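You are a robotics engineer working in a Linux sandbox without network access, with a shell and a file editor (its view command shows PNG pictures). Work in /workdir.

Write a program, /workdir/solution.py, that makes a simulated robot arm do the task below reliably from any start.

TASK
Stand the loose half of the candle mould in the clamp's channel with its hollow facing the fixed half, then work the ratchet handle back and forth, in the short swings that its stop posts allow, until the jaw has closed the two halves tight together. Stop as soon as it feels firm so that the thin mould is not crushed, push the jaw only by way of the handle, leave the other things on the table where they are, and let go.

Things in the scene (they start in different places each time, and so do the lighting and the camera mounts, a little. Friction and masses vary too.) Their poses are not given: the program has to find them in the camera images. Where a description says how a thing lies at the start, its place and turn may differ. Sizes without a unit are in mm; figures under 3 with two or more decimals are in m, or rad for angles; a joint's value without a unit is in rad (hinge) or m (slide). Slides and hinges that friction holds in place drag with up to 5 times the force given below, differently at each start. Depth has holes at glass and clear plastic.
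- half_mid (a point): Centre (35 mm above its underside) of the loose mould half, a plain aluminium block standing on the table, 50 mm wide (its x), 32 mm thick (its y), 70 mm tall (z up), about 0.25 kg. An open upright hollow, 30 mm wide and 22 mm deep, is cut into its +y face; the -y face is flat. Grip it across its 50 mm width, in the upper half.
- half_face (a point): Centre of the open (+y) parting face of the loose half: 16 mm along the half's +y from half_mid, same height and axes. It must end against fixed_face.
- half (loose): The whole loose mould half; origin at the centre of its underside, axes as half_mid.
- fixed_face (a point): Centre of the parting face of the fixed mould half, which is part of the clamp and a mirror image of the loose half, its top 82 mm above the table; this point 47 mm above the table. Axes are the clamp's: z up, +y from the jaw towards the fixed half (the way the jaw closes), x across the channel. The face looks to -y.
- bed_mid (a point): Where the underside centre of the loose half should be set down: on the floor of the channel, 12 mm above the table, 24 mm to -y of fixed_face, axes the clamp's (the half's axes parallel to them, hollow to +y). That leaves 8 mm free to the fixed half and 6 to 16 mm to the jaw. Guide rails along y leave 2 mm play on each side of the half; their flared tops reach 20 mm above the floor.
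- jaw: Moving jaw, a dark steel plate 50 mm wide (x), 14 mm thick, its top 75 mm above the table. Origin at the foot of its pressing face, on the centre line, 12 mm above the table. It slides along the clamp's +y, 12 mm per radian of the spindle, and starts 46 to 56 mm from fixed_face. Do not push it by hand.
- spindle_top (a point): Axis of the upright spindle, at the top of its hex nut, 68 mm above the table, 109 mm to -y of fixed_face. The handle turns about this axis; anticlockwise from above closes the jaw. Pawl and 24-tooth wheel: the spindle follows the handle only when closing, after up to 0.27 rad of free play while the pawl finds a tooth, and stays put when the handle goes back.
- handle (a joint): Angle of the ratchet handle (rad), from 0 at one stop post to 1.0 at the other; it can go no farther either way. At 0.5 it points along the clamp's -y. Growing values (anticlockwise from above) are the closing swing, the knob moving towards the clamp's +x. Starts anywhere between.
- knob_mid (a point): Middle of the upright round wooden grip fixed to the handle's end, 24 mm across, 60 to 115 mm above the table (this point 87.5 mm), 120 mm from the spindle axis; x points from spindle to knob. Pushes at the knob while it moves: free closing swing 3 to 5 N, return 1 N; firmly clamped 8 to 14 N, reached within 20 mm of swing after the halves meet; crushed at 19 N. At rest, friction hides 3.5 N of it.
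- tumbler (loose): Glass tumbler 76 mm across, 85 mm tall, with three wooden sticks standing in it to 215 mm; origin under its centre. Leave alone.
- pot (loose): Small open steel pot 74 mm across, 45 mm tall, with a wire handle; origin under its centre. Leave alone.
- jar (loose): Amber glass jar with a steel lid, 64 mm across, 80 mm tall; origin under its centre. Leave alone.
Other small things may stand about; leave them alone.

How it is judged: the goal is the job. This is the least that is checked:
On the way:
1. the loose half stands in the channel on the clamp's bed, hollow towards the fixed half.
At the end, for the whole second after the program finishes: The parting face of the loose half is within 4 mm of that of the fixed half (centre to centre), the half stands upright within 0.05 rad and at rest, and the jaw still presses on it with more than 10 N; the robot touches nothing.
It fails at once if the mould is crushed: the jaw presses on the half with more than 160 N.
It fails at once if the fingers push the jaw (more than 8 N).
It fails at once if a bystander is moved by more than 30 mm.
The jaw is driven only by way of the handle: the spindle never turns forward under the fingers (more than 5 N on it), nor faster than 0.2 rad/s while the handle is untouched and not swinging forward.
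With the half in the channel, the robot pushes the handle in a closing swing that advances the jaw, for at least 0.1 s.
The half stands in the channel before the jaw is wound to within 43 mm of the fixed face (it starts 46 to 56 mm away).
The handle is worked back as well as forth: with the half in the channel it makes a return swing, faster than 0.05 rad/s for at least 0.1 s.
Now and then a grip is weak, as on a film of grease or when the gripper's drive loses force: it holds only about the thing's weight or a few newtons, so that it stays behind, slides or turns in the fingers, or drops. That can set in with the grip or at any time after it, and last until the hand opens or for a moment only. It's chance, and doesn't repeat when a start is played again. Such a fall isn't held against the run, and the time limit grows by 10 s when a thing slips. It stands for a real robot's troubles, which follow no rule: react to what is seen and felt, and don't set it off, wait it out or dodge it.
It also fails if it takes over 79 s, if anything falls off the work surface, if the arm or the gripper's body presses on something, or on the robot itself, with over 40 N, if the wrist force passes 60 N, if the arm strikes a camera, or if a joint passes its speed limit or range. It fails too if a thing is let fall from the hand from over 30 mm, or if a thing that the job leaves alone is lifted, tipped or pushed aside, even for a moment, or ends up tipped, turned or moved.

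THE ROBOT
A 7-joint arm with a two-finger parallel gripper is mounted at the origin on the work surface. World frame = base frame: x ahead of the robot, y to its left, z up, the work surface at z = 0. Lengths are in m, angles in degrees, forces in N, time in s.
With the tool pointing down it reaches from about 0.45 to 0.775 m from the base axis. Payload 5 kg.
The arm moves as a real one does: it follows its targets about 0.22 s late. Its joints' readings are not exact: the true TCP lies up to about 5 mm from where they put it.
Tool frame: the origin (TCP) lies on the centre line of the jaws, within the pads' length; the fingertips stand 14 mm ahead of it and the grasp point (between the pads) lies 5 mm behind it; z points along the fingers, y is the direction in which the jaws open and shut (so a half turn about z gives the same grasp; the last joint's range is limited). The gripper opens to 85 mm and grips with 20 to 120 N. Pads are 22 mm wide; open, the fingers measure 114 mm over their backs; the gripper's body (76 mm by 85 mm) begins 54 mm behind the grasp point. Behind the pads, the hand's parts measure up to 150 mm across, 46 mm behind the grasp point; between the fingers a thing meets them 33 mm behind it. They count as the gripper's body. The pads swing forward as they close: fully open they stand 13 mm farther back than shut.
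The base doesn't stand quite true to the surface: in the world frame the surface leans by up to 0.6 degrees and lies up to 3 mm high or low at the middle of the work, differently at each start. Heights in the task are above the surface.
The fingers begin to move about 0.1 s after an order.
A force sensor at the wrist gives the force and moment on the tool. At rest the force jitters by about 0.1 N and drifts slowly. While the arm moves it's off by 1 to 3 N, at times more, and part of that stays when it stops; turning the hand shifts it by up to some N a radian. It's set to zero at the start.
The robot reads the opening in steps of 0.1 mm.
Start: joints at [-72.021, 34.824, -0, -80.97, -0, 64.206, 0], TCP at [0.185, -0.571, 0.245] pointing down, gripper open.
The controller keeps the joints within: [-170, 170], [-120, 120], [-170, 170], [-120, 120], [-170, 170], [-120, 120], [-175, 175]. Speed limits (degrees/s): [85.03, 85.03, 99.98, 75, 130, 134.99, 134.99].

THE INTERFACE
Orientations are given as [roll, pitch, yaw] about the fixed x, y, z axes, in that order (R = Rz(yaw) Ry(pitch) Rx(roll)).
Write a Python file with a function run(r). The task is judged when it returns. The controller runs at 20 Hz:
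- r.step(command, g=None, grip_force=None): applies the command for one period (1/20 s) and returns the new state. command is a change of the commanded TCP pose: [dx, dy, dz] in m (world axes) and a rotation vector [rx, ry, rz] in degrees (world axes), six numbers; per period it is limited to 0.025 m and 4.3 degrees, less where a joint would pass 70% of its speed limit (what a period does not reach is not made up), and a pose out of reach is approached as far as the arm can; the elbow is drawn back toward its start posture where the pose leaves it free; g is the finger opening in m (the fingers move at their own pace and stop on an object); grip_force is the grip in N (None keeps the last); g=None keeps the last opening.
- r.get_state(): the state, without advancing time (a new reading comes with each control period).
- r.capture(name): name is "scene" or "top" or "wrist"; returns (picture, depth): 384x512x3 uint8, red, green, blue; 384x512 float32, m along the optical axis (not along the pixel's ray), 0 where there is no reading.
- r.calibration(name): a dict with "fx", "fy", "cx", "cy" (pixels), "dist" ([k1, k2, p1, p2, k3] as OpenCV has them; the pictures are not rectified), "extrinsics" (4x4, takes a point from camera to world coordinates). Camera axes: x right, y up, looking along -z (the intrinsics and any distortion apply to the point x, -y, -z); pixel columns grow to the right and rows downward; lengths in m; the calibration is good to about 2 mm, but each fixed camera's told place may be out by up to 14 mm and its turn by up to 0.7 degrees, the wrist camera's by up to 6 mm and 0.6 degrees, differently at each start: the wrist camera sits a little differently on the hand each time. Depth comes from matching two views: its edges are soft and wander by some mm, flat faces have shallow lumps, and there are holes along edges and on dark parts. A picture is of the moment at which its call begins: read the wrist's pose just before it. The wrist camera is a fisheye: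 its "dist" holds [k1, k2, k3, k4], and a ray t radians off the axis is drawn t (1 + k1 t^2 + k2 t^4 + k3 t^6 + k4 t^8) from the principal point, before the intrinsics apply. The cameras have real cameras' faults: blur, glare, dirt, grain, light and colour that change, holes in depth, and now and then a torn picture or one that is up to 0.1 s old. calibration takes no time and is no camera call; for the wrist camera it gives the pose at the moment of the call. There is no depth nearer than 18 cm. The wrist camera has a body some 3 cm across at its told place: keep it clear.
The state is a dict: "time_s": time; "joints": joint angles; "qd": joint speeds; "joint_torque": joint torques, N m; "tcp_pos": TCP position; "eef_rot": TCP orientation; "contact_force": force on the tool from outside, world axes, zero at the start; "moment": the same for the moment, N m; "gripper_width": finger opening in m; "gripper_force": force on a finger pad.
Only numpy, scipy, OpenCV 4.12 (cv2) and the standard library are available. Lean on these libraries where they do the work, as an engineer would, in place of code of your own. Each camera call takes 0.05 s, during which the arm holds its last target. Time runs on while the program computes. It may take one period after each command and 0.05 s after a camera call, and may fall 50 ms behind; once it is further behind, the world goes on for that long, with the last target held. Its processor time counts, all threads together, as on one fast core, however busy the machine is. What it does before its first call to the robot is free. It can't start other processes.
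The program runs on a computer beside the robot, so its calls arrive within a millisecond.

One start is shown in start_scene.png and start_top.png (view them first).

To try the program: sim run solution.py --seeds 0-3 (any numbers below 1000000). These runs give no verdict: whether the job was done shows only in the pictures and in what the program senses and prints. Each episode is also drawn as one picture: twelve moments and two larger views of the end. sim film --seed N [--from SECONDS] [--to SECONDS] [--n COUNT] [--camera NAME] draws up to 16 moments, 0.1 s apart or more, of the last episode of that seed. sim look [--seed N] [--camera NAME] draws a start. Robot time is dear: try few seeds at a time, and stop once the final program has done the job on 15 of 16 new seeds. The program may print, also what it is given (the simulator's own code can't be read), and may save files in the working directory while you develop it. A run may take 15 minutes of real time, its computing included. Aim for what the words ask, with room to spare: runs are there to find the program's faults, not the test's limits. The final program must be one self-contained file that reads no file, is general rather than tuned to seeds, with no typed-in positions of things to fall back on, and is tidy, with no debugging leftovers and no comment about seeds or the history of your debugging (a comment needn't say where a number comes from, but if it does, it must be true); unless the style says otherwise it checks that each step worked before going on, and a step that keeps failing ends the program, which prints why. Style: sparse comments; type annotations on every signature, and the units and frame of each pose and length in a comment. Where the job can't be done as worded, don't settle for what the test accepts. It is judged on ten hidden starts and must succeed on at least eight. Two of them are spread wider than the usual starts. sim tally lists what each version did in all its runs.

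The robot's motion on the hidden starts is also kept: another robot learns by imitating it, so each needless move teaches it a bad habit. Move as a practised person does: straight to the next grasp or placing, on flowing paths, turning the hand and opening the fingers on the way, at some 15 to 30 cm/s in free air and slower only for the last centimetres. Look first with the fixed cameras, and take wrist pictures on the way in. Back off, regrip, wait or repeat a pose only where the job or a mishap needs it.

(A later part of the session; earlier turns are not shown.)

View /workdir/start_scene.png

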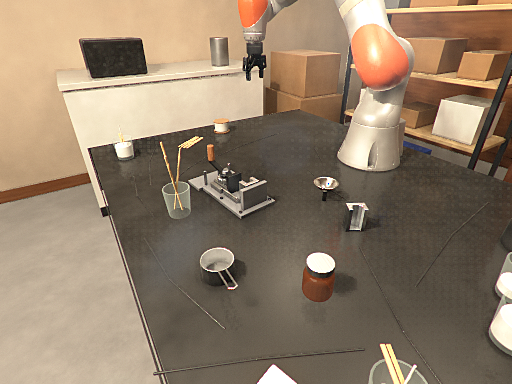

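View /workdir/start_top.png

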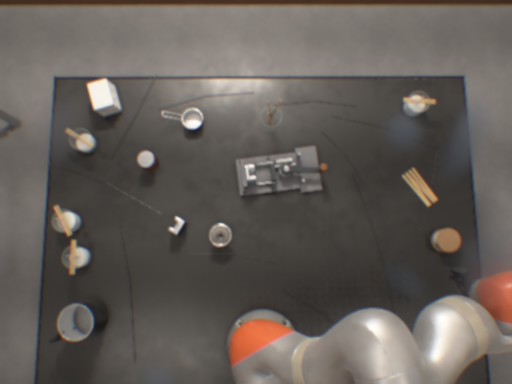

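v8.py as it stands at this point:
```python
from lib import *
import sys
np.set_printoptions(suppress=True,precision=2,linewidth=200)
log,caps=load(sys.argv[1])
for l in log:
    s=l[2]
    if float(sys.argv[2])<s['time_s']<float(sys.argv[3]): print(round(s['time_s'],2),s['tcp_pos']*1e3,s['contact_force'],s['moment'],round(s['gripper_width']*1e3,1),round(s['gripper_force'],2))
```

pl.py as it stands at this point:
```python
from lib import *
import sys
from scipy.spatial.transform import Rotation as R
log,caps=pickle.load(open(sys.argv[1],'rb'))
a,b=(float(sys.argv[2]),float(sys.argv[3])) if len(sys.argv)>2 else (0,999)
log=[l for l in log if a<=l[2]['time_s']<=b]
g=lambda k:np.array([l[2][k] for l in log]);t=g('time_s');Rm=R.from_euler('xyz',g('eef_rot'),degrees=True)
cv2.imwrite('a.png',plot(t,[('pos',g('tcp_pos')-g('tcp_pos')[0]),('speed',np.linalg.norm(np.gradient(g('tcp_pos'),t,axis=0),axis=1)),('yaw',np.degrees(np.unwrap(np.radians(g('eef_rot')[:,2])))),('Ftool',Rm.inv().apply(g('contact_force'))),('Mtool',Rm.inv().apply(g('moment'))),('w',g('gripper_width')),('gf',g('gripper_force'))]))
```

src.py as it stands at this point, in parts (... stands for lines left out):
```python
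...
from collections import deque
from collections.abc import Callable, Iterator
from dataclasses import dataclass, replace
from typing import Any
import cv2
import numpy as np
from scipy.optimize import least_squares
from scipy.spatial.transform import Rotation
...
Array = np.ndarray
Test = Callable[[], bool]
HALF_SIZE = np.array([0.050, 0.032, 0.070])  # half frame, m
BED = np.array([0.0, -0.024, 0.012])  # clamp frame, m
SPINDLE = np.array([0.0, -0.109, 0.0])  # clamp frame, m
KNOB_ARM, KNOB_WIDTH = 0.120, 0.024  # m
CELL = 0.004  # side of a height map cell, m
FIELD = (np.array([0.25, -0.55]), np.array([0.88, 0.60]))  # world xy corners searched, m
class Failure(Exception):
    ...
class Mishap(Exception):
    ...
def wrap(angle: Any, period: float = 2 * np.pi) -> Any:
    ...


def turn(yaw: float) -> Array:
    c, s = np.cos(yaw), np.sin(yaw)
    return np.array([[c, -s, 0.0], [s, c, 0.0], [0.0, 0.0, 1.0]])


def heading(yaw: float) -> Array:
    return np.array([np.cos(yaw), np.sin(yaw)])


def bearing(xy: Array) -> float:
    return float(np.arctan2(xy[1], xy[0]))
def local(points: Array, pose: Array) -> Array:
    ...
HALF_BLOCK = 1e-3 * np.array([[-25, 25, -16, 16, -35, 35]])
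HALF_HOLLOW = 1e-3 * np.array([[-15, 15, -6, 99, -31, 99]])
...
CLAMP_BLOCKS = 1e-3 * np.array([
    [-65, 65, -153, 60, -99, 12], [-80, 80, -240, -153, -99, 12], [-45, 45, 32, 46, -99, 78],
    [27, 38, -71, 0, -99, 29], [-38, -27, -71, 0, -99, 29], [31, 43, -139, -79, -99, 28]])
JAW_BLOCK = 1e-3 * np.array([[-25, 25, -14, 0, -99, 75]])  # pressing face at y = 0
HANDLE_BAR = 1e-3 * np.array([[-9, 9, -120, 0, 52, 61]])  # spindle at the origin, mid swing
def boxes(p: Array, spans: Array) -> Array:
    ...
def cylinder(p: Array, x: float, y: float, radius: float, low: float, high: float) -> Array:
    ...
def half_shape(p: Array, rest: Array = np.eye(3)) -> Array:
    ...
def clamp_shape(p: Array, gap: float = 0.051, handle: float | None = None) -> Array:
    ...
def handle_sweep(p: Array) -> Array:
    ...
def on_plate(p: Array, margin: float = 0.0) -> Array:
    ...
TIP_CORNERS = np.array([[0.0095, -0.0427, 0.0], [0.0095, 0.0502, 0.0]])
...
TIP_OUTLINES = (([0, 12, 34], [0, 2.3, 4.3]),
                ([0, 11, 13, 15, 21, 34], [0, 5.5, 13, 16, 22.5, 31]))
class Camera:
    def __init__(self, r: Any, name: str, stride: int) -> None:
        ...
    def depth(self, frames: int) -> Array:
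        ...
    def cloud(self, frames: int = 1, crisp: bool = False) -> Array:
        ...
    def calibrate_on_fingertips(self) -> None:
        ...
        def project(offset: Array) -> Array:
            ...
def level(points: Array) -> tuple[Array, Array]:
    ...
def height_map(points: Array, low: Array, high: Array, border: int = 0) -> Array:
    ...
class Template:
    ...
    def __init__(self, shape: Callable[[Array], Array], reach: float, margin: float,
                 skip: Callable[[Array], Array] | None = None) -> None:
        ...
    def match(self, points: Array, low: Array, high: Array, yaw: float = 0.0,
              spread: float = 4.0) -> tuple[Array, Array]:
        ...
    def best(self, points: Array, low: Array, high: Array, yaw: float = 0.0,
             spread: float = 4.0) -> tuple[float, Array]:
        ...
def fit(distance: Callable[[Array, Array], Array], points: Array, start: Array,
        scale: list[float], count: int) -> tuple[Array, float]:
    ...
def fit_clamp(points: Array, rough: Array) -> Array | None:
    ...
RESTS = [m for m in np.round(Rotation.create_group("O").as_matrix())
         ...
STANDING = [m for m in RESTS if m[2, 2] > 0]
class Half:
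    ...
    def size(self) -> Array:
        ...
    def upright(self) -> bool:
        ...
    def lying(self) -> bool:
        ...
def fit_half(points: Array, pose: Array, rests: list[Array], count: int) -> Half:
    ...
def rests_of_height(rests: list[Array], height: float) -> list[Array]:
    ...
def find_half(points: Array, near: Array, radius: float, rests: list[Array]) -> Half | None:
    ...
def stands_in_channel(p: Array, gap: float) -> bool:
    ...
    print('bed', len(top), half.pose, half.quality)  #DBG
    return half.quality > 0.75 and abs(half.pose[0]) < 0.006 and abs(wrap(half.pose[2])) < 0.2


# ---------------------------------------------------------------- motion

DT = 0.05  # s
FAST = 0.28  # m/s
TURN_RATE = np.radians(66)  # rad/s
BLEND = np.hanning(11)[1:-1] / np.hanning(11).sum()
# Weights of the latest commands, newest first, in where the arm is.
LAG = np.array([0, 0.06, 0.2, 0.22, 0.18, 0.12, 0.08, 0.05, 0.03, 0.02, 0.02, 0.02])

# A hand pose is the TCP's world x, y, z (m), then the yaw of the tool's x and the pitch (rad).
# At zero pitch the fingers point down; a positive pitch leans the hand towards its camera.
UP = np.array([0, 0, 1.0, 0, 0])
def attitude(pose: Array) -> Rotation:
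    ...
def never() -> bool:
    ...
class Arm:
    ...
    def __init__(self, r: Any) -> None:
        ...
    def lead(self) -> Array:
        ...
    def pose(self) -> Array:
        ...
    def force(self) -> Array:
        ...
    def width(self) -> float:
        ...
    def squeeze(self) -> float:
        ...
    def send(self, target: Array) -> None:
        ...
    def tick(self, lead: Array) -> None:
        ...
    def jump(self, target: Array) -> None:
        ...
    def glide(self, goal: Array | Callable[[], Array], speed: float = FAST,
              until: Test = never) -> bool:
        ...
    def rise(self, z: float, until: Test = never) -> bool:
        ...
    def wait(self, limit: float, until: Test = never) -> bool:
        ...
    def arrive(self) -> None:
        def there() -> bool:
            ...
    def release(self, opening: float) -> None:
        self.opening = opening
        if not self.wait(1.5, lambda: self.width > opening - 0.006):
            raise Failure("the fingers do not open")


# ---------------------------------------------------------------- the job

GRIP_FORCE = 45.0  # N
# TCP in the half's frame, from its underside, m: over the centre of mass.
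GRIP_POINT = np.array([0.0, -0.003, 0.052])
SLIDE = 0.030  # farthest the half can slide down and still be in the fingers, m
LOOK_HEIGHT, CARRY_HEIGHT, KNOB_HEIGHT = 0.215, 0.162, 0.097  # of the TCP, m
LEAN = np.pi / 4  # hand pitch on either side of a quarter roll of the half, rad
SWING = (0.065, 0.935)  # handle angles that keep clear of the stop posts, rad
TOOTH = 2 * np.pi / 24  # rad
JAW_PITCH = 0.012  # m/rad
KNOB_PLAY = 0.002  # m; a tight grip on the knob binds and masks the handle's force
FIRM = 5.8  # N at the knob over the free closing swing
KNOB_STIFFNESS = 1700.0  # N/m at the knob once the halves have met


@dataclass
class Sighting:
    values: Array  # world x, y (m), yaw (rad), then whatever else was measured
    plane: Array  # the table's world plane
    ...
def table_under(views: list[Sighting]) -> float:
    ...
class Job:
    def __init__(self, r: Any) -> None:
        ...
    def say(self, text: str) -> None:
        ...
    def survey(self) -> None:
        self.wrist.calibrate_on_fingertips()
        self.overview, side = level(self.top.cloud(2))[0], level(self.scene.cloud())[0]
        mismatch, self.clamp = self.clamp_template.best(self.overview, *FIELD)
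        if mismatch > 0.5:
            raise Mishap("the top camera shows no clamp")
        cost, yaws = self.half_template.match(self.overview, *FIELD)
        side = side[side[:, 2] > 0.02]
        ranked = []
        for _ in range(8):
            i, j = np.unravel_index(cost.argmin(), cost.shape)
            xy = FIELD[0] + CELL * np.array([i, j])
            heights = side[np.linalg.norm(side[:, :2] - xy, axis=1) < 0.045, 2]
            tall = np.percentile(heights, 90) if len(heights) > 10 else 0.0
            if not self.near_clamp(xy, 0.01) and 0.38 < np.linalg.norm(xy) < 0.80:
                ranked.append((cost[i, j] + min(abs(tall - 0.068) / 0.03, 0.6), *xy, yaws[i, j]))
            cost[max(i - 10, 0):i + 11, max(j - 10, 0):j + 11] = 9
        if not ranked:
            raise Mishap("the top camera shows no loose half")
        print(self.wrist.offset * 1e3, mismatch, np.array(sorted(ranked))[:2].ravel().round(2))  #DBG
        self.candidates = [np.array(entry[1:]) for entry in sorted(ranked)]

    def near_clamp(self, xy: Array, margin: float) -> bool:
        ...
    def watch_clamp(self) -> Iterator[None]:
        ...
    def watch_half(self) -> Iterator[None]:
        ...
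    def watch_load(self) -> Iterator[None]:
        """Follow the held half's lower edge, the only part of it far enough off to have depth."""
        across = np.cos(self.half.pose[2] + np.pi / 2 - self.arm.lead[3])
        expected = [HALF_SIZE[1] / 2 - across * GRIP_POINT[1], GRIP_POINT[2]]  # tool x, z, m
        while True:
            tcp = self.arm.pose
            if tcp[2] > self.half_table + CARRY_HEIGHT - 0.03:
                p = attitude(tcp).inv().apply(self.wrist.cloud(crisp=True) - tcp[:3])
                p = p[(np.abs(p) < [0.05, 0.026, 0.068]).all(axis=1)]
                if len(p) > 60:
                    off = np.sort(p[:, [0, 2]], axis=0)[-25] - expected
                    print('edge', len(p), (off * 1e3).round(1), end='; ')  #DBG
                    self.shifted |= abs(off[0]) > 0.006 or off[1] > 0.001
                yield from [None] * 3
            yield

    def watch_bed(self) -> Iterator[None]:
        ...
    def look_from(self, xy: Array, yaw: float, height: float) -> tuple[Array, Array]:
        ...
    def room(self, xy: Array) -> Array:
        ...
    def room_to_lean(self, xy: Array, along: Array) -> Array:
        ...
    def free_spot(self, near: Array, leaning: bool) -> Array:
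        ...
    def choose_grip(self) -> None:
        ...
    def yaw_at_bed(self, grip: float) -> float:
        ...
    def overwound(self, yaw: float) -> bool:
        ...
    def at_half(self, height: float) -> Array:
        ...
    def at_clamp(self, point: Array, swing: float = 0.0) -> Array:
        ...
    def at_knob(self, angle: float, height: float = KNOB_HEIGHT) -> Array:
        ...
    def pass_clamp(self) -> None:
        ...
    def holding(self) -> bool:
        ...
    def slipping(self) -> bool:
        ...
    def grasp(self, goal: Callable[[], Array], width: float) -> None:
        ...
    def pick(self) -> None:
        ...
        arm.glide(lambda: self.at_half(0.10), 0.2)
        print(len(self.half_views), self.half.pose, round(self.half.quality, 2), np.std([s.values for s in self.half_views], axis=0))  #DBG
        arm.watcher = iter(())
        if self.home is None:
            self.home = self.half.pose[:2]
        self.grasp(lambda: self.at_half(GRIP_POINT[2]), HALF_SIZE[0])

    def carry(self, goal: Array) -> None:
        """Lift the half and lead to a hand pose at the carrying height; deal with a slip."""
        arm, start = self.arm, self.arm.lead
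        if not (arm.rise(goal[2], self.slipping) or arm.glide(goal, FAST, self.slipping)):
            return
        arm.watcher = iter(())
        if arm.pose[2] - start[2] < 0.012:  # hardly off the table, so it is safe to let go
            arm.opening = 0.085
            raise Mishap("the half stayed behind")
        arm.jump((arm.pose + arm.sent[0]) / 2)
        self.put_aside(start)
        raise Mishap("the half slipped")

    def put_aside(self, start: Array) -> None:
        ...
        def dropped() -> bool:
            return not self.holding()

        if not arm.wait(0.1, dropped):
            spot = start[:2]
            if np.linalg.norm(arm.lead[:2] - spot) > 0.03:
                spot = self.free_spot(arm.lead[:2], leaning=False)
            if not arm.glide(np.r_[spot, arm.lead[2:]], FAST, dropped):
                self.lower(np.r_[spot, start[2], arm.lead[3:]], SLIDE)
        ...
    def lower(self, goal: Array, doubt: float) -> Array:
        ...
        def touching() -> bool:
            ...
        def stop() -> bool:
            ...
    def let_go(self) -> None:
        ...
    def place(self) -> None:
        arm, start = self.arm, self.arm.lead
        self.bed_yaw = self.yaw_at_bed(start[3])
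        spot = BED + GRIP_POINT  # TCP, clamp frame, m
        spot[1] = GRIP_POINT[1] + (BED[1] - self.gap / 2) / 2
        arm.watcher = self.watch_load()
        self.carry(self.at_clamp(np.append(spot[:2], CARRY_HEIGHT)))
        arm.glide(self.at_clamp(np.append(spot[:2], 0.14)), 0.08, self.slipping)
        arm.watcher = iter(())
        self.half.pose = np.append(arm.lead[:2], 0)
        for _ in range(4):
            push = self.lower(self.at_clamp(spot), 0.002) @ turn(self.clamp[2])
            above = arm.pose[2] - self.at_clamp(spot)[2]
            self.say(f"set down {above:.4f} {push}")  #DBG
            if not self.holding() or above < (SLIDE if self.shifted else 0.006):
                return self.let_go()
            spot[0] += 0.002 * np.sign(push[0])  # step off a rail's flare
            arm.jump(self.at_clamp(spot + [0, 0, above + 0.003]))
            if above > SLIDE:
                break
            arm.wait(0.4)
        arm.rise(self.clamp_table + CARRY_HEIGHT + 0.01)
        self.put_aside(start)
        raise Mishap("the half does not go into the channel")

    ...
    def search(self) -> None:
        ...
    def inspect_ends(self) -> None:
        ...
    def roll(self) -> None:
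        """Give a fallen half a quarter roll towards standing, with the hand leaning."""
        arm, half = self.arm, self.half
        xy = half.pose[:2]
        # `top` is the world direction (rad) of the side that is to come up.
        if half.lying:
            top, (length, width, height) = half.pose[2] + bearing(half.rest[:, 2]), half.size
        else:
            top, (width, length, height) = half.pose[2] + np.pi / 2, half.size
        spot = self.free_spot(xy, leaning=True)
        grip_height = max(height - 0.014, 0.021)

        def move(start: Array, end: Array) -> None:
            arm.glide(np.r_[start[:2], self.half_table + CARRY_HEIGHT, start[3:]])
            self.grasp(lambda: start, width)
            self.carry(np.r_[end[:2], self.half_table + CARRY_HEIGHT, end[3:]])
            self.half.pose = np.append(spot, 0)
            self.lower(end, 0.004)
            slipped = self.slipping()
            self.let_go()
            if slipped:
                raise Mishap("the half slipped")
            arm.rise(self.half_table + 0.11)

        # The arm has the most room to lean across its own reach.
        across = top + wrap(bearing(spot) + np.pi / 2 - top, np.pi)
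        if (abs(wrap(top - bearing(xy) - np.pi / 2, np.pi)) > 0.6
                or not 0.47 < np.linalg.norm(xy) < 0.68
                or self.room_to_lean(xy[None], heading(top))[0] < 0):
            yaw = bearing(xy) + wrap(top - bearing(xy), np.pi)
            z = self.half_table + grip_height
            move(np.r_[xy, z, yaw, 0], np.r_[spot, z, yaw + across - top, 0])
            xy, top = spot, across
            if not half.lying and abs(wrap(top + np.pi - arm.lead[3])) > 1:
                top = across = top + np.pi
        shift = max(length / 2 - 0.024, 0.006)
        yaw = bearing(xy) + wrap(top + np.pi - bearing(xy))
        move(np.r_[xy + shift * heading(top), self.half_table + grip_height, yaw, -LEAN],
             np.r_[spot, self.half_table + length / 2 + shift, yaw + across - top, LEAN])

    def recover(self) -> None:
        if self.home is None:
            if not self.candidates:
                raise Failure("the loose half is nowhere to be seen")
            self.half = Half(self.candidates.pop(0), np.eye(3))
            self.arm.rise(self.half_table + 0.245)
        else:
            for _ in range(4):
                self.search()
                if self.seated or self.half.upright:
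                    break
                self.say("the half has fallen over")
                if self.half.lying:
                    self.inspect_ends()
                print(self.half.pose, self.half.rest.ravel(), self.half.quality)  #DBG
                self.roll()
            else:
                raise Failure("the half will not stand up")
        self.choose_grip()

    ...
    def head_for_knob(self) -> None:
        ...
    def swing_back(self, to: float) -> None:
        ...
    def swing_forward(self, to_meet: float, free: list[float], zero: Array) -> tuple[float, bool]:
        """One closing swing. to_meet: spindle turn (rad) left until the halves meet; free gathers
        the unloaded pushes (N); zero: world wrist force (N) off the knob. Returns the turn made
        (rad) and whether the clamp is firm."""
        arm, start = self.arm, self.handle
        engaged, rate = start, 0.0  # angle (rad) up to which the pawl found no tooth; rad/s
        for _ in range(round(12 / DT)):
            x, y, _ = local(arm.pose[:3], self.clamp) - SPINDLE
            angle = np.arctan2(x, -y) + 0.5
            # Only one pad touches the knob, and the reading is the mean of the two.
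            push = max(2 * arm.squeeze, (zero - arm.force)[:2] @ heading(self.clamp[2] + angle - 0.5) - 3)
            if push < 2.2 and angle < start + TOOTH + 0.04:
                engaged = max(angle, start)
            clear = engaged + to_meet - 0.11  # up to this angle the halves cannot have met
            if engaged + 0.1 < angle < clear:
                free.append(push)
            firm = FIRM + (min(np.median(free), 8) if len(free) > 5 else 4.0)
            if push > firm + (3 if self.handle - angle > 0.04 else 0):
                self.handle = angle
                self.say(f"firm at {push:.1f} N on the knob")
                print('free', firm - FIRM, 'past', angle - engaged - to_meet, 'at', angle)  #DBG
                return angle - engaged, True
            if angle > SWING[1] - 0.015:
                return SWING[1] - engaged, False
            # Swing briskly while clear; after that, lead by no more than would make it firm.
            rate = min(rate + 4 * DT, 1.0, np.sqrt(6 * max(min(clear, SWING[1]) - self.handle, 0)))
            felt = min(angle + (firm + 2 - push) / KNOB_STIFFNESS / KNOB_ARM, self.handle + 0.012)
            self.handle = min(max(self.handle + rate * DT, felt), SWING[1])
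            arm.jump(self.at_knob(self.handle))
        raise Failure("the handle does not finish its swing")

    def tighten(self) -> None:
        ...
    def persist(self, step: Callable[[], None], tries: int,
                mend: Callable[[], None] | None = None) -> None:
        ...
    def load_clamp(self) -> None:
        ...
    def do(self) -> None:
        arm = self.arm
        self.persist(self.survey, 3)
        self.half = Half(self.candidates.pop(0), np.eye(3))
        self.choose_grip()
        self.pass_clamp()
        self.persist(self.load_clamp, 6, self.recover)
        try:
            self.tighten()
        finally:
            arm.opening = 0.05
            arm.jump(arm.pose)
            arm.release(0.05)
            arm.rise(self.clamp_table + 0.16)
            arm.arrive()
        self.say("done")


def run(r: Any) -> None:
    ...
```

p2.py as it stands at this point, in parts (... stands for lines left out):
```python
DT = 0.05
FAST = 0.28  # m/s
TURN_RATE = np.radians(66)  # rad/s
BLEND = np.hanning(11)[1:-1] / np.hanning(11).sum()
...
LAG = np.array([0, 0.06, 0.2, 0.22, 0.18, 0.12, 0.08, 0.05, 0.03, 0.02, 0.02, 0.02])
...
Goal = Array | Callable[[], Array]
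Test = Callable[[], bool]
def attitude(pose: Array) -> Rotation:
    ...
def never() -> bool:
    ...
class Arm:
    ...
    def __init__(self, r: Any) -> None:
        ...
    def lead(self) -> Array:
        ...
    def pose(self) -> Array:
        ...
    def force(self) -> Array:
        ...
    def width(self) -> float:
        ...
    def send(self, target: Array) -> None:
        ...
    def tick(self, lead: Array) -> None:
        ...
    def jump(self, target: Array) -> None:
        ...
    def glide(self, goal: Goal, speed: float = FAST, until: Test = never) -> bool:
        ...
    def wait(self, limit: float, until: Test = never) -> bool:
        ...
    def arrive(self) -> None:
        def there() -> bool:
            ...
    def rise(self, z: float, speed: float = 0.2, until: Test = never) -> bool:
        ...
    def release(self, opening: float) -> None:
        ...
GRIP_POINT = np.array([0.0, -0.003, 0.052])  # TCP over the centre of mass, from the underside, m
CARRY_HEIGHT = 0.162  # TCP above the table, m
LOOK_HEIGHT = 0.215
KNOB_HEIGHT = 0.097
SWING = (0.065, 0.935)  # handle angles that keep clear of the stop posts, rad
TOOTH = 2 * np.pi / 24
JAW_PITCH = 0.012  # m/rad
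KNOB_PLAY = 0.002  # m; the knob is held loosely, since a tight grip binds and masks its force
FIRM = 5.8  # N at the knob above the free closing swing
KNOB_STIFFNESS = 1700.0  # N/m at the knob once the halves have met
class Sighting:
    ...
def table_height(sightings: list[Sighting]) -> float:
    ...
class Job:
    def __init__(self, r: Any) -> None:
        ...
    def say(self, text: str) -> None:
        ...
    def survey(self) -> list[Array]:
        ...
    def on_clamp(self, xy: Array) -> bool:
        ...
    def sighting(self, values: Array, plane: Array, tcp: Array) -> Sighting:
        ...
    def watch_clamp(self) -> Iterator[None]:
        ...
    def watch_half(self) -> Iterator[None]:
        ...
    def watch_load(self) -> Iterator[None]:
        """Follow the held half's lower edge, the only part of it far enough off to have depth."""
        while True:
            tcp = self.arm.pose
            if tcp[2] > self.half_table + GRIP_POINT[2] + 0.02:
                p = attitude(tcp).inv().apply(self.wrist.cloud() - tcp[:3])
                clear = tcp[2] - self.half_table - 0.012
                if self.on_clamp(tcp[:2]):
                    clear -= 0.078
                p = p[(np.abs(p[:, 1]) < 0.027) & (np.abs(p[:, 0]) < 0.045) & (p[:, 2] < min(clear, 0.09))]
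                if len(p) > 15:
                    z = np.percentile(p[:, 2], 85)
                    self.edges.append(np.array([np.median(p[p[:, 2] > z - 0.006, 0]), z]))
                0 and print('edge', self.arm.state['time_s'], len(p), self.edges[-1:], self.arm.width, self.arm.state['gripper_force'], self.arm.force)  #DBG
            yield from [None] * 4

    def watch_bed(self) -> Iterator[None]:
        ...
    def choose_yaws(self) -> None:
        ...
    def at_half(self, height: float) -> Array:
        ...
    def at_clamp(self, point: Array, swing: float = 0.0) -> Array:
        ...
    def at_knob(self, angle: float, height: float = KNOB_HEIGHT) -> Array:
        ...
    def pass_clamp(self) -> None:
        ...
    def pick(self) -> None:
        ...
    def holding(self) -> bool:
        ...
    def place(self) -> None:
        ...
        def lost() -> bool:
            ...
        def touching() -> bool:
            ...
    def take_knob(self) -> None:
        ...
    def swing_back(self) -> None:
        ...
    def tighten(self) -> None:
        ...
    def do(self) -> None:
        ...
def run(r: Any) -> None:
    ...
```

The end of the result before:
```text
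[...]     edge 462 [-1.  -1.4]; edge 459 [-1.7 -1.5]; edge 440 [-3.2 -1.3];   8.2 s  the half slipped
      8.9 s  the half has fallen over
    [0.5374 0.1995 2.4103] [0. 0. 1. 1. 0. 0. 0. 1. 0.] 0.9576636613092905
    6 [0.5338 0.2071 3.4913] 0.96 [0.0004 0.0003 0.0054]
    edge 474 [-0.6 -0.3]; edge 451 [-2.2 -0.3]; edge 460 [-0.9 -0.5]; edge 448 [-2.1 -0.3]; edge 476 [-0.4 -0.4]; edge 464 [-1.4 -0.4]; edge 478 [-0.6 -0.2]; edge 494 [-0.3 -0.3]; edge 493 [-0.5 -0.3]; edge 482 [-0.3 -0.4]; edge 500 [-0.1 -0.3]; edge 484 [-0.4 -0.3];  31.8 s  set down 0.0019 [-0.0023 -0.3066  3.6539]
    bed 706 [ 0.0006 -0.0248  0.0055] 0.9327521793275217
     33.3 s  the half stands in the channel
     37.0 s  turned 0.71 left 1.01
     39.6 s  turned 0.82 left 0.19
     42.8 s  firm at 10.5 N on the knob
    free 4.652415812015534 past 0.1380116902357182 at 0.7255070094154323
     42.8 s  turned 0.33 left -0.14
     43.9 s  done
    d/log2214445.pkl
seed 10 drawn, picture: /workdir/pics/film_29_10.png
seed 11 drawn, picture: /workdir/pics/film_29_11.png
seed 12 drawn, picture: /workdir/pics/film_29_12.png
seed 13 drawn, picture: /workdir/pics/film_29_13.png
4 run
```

```bash
cd /workdir; python3 v8.py d/log2214861.pkl 27.9 28.9; echo; python3 v8.py d/log2214746.pkl 26 27; echo; python3 v8.py d/log2214815.pkl 34.2 35; python3 pl.py d/log2214746.pkl; sim film --seed 11 --from 8 --to 52 --n 16 --camera scene
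```

View /workdir/a.png

```text
27.93 [567.23 156.17  28.84] [ 0.02 -0.17 -1.15] [0.77 0.16 0.01] 76.0 0.0
27.98 [567.22 156.18  27.39] [ 0.03 -0.22 -0.62] [ 0.78  0.16 -0.  ] 76.0 0.0
28.02 [567.22 156.19  26.43] [-0.17 -0.5  -0.14] [0.77 0.16 0.01] 76.0 0.0
28.07 [567.21 156.2   25.82] [-0.01 -0.43 -0.27] [ 0.77  0.16 -0.  ] 76.0 0.0
28.12 [567.21 156.2   25.42] [ 0.17 -0.22 -0.03] [0.77 0.17 0.  ] 76.0 0.0
28.18 [567.22 156.22  25.18] [ 0.02 -0.28  0.07] [0.77 0.16 0.  ] 70.3 0.0
28.23 [567.21 156.22  25.02] [ 0.05 -0.4   0.1 ] [0.77 0.16 0.01] 63.2 0.0
28.27 [567.2  156.22  24.93] [ 0.03 -0.27  0.24] [0.77 0.17 0.  ] 55.9 0.0
28.32 [567.21 156.2   24.96] [-0.92 -2.72 17.38] [-1.36  0.09 -0.42] 49.4 45.89
28.38 [567.32 156.21  25.08] [-0.95  0.35  7.38] [-0.13 -0.   -0.06] 49.4 46.26
28.43 [567.33 156.22  25.09] [-0.87  0.45  6.96] [-0.01  0.03 -0.06] 49.4 46.26
28.48 [567.33 156.22  25.13] [ 0.37 -0.39  2.72] [ 0.42 -0.03  0.06] 49.4 45.93
28.52 [567.29 156.25  25.35] [-0.3  -0.71 -2.55] [1.13 0.21 0.01] 49.2 46.6
28.57 [567.16 156.26  26.17] [ 0.24 -0.3  -3.46] [1.13 0.22 0.01] 49.5 36.67
28.62 [567.1  156.23  28.12] [ 0.34 -0.38 -2.32] [0.91 0.07 0.02] 49.9 10.01
28.68 [567.09 156.22  31.47] [-0.31 -0.39 -2.43] [ 0.88  0.16 -0.03] 49.9 7.38
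28.73 [567.1  156.25  36.39] [-0.96 -0.44 -1.94] [ 0.84  0.24 -0.1 ] 49.9 6.19
28.77 [567.17 156.32  42.88] [-0.32 -0.85 -1.35] [0.8  0.17 0.01] 55.7 0.0
28.82 [567.29 156.37  50.79] [-0.03 -0.48 -0.68] [0.79 0.16 0.  ] 62.9 0.0
28.88 [567.35 156.48  59.67] [ 0.47 -0.   -0.68] [0.78 0.16 0.01] 69.9 0.0

26.02 [563.14 367.25  35.29] [-0.25  0.14 -0.37] [0.68 0.43 0.  ] 58.0 0.0
26.07 [563.15 367.26  34.55] [-0.53  0.29  0.08] [ 0.68  0.41 -0.01] 58.0 0.0
26.12 [563.15 367.27  34.08] [-0.49  0.39  0.18] [0.67 0.42 0.01] 58.0 0.0
26.17 [563.15 367.27  33.78] [-0.51  0.36  0.4 ] [0.67 0.42 0.01] 52.2 0.0
26.22 [563.14 367.27  33.59] [-0.63  0.26  0.25] [0.68 0.42 0.  ] 44.8 0.0
26.27 [563.15 367.29  33.47] [-0.53  0.14  0.18] [0.68 0.42 0.  ] 37.3 0.0
26.32 [563.16 367.27  33.49] [-3.03 -0.94  4.71] [ 0.09  0.43 -0.22] 31.3 45.24
26.37 [563.21 367.3   33.53] [-1.42  0.56  4.77] [ 0.12  0.25 -0.07] 31.3 45.3
26.42 [563.21 367.31  33.55] [-1.22  0.58  4.56] [ 0.15  0.27 -0.07] 31.3 45.31
26.47 [563.21 367.31  33.59] [-0.62  0.17  1.74] [0.47 0.33 0.01] 31.3 45.01
26.52 [563.15 367.3   33.78] [-0.64 -0.03 -2.35] [ 0.95  0.59 -0.01] 31.3 45.05
26.57 [563.08 367.27  34.61] [-0.69 -0.02 -2.53] [ 0.9   0.59 -0.02] 31.7 24.6
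26.62 [563.05 367.25  36.55] [-0.15 -0.15 -2.31] [0.9  0.52 0.03] 31.7 16.7
26.67 [563.03 367.19  39.85] [-0.32  0.58 -6.47] [1.42 0.81 0.06] 31.1 52.05
26.72 [563.05 367.24  44.77] [-0.38  0.49 -1.09] [0.7  0.45 0.  ] 37.0 0.0
26.77 [563.11 367.31  51.3 ] [ 0.13  0.97 -0.74] [0.71 0.44 0.  ] 44.4 0.0
26.82 [563.16 367.39  59.16] [-0.06  0.18 -0.6 ] [0.7  0.44 0.  ] 51.8 0.0
26.87 [563.22 367.48  68.08] [-0.43  0.44 -0.52] [0.69 0.43 0.  ] 59.2 0.0
26.92 [563.28 367.57  77.73] [-0.6   0.98 -0.22] [0.67 0.42 0.01] 66.3 0.0
26.97 [563.32 367.65  87.81] [-0.09  0.94 -0.47] [0.67 0.42 0.  ] 73.3 0.0

34.25 [452.95 238.55  53.98] [-0.13  0.03  0.3 ] [0.01 0.   0.  ] 76.0 0.0
34.3 [452.95 238.55  53.79] [-0.16 -0.06  0.17] [ 0.   -0.01  0.01] 70.3 0.0
34.35 [452.96 238.56  53.67] [-0.15  0.09  0.04] [ 0.01 -0.    0.  ] 63.2 0.0
34.4 [452.96 238.56  53.6 ] [-0.24 -0.15  0.19] [ 0.01 -0.    0.01] 55.9 0.0
34.45 [452.98 238.57  53.6 ] [-3.65 -1.56 30.34] [-0.62  0.83 -0.06] 49.5 41.36
34.5 [453.13 238.65  53.75] [-1.26 -0.41 11.24] [-0.3   0.15 -0.01] 49.4 45.89
34.55 [453.14 238.65  53.76] [-1.23 -0.46 11.02] [-0.27  0.16 -0.02] 49.4 45.88
34.6 [453.11 238.64  53.81] [ 0.03 -0.3   4.37] [-0.14 -0.06  0.  ] 49.4 45.59
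34.65 [452.96 238.56  54.02] [ 0.05 -0.28 -3.72] [0.   0.   0.01] 49.4 47.07
34.7 [452.85 238.52  54.9 ] [ 0.17 -0.48 -1.94] [ 0.03  0.02 -0.01] 49.9 14.65
34.75 [452.84 238.51  56.88] [ 0.54 -0.39 -1.14] [-0.06 -0.02 -0.01] 49.9 8.04
34.8 [452.84 238.53  60.22] [ 0.78 -0.86 -1.54] [-0.03 -0.01 -0.01] 49.9 6.87
34.85 [452.89 238.51  65.13] [ 0.57 -0.63 -1.22] [-0.01  0.   -0.  ] 55.8 0.0
34.9 [452.9  238.65  71.59] [-0.42 -0.06 -0.38] [0.03 0.01 0.  ] 62.9 0.0
34.95 [452.99 238.71  79.42] [-0.15 -0.26 -0.52] [0.02 0.01 0.  ] 70.1 0.0
picture: /workdir/pics/part_2_11.png
```

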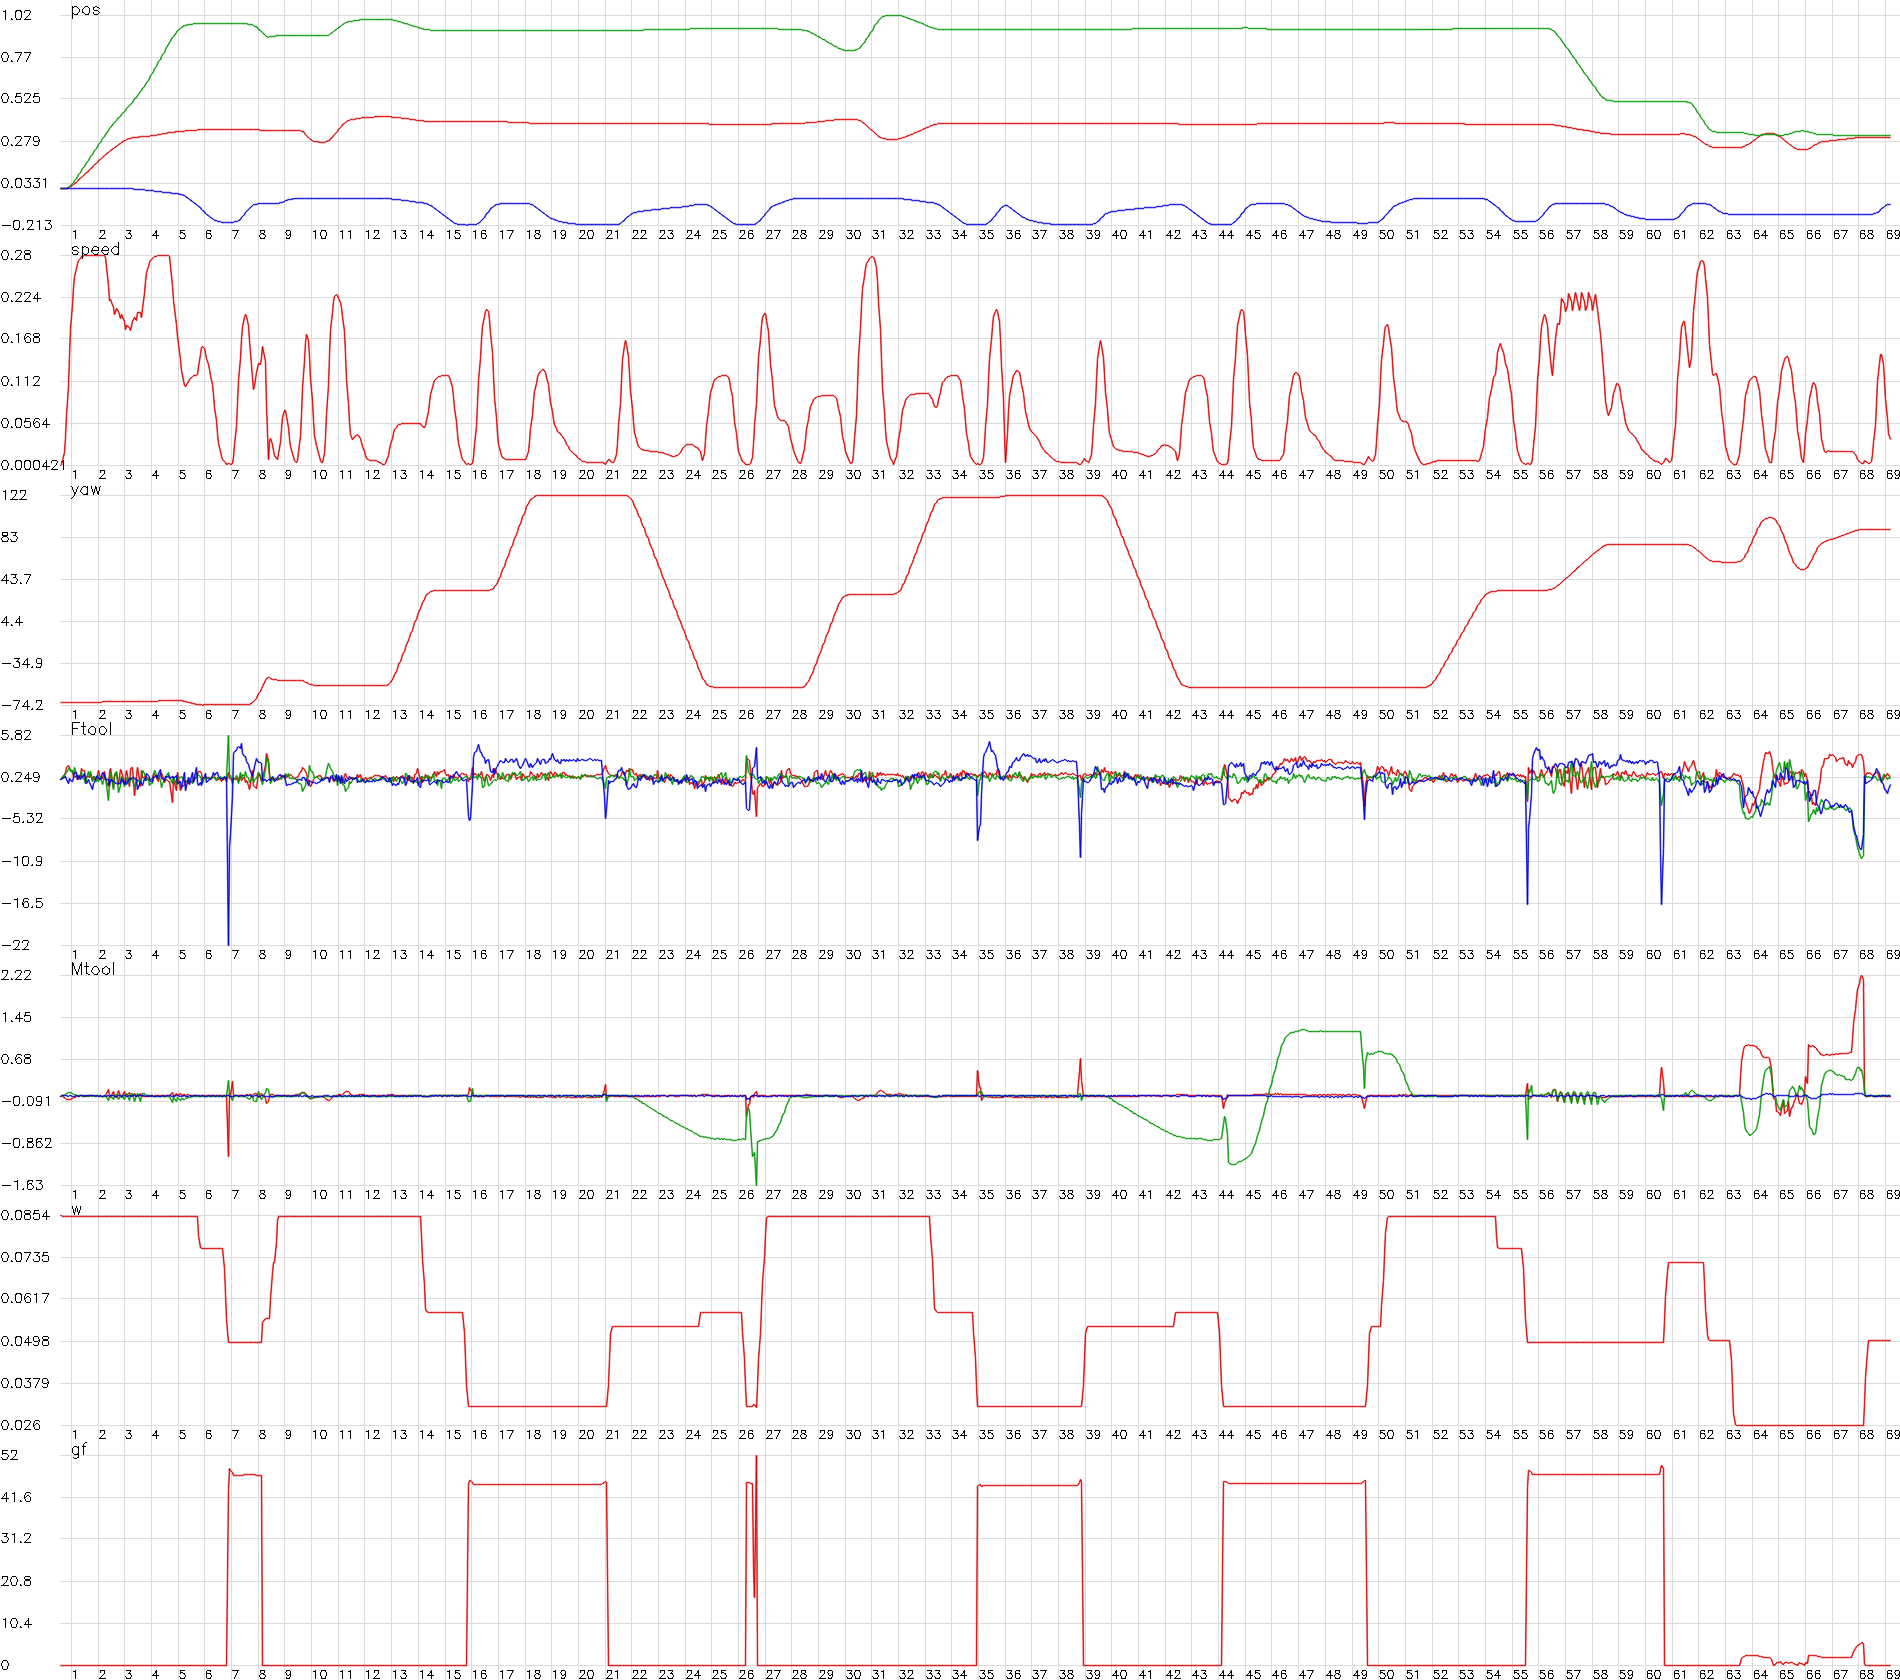

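```bash
cd /workdir; python3 - <<'E'
s=open('src.py').read()
def rep(a,b):
    global s
    assert s.count(a)==1,(s.count(a),a)
    s=s.replace(a,b)
rep("off[1] > 0.001","off[1] > 0.0015")
rep("yield from [None] * 3","yield from [None] * 4")
rep("np.radians(66)","np.radians(74)")
rep('''    def carry(self, goal: Array) -> None:
        """Lift the half and lead to a hand pose at the carrying height; deal with a slip."""
        arm, start = self.arm, self.arm.lead
        if not (arm.rise(goal[2], self.slipping) or arm.glide(goal, FAST, self.slipping)):
            return
        arm.watcher = iter(())
        if arm.pose[2] - start[2] < 0.012:  # hardly off the table, so it is safe to let go
''','''    def carry(self, *legs: tuple[Array, float]) -> None:
        """Lift the half and follow legs of hand pose and speed (m/s); deal with a slip."""
        arm, start = self.arm, self.arm.lead
        slipped = (arm.rise(legs[0][0][2], self.slipping)
                   or any(arm.glide(goal, speed, self.slipping) for goal, speed in legs))
        arm.watcher = iter(())
        if not slipped:
            return
        if np.linalg.norm((arm.pose - start)[:3]) < 0.006:  # low enough to let go
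''')
rep('''                spot = self.free_spot(arm.lead[:2], leaning=False)
''','''                spot = self.free_spot(arm.lead[:2], leaning=False)
                arm.rise(self.half_table + CARRY_HEIGHT + 0.01, dropped)
''')
rep('''        self.carry(self.at_clamp(np.append(spot[:2], CARRY_HEIGHT)))
        arm.glide(self.at_clamp(np.append(spot[:2], 0.14)), 0.08, self.slipping)
        arm.watcher = iter(())
''','''        self.carry(*((self.at_clamp(np.append(spot[:2], height)), speed)
                     for height, speed in ((CARRY_HEIGHT, FAST), (0.14, 0.08), (0.10, 0.13))))
''')
rep('''        arm.rise(self.clamp_table + CARRY_HEIGHT + 0.01)
        self.put_aside''','''        self.put_aside''')
rep('''            if tcp[2] > self.half_table + CARRY_HEIGHT - 0.03:
''','''            if tcp[2] > self.half_table + CARRY_HEIGHT - 0.008:
''')
rep("self.carry(np.r_[end[:2], self.half_table + CARRY_HEIGHT, end[3:]])","self.carry((np.r_[end[:2], self.half_table + CARRY_HEIGHT, end[3:]], FAST))")
a=s.index("        # The arm has the most room");b=s.index("        shift = max(length")
s=s[:a]+'''        # The arm has the most room to lean across its own reach.
        across = top + wrap(bearing(spot) + np.pi / 2 - top, np.pi)
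        yaw = bearing(xy) + wrap(top + np.pi - bearing(xy))
        here, there = self.room_to_lean(np.array([xy, spot]), np.array([heading(top), heading(across)]))
        if (abs(wrap(top - bearing(xy) - np.pi / 2, np.pi)) > 0.6
                or not 0.46 < np.linalg.norm(xy) < 0.69 or here < min(there, 0) - 0.015):
            if abs(yaw - bearing(xy)) > 2.6:
                yaw -= np.pi * np.sign(yaw - bearing(xy))
            z = self.half_table + grip_height
            move(np.r_[xy, z, yaw, 0], np.r_[spot, z, yaw + across - top, 0])
            xy, top = spot, across
            yaw = bearing(xy) + wrap(top + np.pi - bearing(xy))
'''+s[b:]
rep('''        shift = max(length / 2 - 0.024, 0.006)
        yaw = bearing(xy) + wrap(top + np.pi - bearing(xy))
''','''        shift = max(length / 2 - 0.024, 0.006)  # of the grip from the centre, m
''')
rep('''        here, there = self.room_to_lean(np.array([xy, spot]), np.array([heading(top), heading(across)]))
''','''        here, there = self.room_to_lean(np.array([xy, spot]), heading(np.array([top, across])).T)
''')
rep("def heading(yaw: float)","def heading(yaw: float | Array)")
rep("        self.candidates = [np.array(entry[1:]) for entry in sorted(ranked)]","""        self.candidates = [np.array(entry[1:]) for entry in sorted(ranked)
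                           if entry[0] < min(ranked)[0] + 0.5]""")
rep('''            if not self.candidates:
                raise Failure("the loose half is nowhere to be seen")
            self.half = Half(self.candidates.pop(0), np.eye(3))
''','''            self.candidates.append(self.candidates.pop(0))
            self.half = Half(self.candidates[0], np.eye(3))
''')
rep("        self.half = Half(self.candidates.pop(0), np.eye(3))","        self.half = Half(self.candidates[0], np.eye(3))")
rep('''            push = max(2 * arm.squeeze, (zero - arm.force)[:2] @ heading(self.clamp[2] + angle - 0.5) - 3)
''','''            at_wrist = (zero - arm.force)[:2] @ heading(self.clamp[2] + angle - 0.5)
            push = max(2 * arm.squeeze, at_wrist - WRIST_ERROR)
''')
rep('''            # Only one pad touches the knob, and the reading is the mean of the two.
            at_wrist = (zero - arm.force)[:2] @ heading(self.clamp[2] + angle - 0.5)
''','''            at_wrist = (zero - arm.force)[:2] @ heading(self.clamp[2] + angle - 0.5)
            # With only one pad on the knob, the pad reading is half the push.
''')
rep("KNOB_STIFFNESS = 1700.0","WRIST_ERROR = 3.0  # N, while the arm moves\nKNOB_STIFFNESS = 1700.0")
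rep('''GRIP_FORCE = 45.0  # N
''','')
rep("FAST = 0.28  # m/s\n","FAST = 0.28  # m/s\nGRIP_FORCE = 45.0  # N\n")
open('src.py','w').write(s)
E
. ./mk.sh; rm d/log*; mk 0.12; sim run dev.py --seeds 14-17 | sed 's/edge [^;]*; //g'
```

```text
seed 14: stopped at 14.86 s: the arm or the gripper's body pressed on something with over 40 N (gripper body on clamp_c11) (14.86 s, 0.2 s of it while the program computed)
  peaks (forces smoothed over 0.04 s; joint_speed as a share of its limit): {'wrist_N': 42.14, 'joint_speed': 0.45}
  printed:
    [-3.3364  3.272   0.2671] 0.09971868991851807 [ 0.26  0.39  0.38  2.27  1.01  0.73  0.19 -1.22]
    6 [0.0002 0.0001 0.0018 0.0004 0.0047]
      3.9 s  clamp at [0.526 0.072 0.177], gap 0.0516 m, handle 0.88 rad
    8 [0.4006 0.3683 2.1951] 0.99 [0.0003 0.0002 0.0096]
      9.0 s  the half slipped
      9.7 s  the half has fallen over
    [0.4469 0.1549 0.9167] [ 0. -0. -1.  0.  1. -0.  1.  0.  0.] 0.9650485436893204
    d/log2215930.pkl
seed 15: ran (13.22 s, 0.28 s of it while the program computed)
  peaks (forces smoothed over 0.04 s; joint_speed as a share of its limit): {'wrist_N': 11.9, 'joint_speed': 0.39}
  printed:
    [ 3.4907  0.7142 -2.5084] 0.10261505842208862 [0.18 0.52 0.17 1.57]
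    6 [0.0004 0.0004 0.0026 0.0007 0.006 ]
      3.5 s  clamp at [ 0.504  0.013 -0.231], gap 0.0528 m, handle 0.91 rad
    8 [0.5258 0.1636 1.5258] 0.98 [0.0003 0.0006 0.0169]
      8.5 s  the half slipped
    bed 197 [ 0.0007 -0.0163  0.0335] 0.5143212951432129
    bed 185 [-0.0001 -0.0125  0.0769] 0.5
    bed 89 [ 0.0013 -0.0161  0.0211] 0.5398406374501992
    stopped: the half is neither in the channel nor free on the table
    d/log2215915.pkl
seed 16: ran (15.28 s, 0.28 s of it while the program computed)
  peaks (forces smoothed over 0.04 s; joint_speed as a share of its limit): {'wrist_N': 9.07, 'joint_speed': 0.46}
  printed:
    [-0.9403  4.4434 -0.9976] 0.1299312710762024 [0.38 0.48 0.24 0.87 1.09 0.73 0.29 2.27]
    6 [0.0001 0.0002 0.0022 0.0004 0.0042]
      3.8 s  clamp at [ 0.449  0.072 -0.08 ], gap 0.0469 m, handle 0.30 rad
    7 [0.4907 0.2548 1.1564] 0.99 [0.0001 0.0002 0.0118]
      8.4 s  the half slipped
      9.1 s  the half has fallen over
    [0.321  0.1021 1.8775] [ 1.  0.  0.  0. -1.  0.  0.  0. -1.] 0.92
    stopped: the hand does not reach [0.321 0.102 0.058 0.307 0.   ]
    d/log2215916.pkl
seed 17: ran (13.99 s, 0.34 s of it while the program computed)
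  peaks (forces smoothed over 0.04 s; joint_speed as a share of its limit): {'wrist_N': 16.43, 'joint_speed': 0.41}
  printed:
    [-1.19   -2.0083 -3.7075] 0.1508646011352539 [0.38 0.37 0.24 2.44 1.01 0.73 0.28 2.27]
    7 [0.0002 0.0004 0.0026 0.0003 0.0048]
      4.1 s  clamp at [ 0.537  0.111 -0.076], gap 0.0538 m, handle 0.46 rad
    7 [0.3957 0.2139 2.4497] 0.98 [0.0004 0.0003 0.0157]
      9.3 s  the half slipped
    stopped: the half is neither in the channel nor free on the table
    d/log2215922.pkl
seed 14 drawn, picture: /workdir/pics/film_33_14.png
seed 15 drawn, picture: /workdir/pics/film_33_15.png
seed 16 drawn, picture: /workdir/pics/film_33_16.png
seed 17 drawn, picture: /workdir/pics/film_33_17.png
4 run
```

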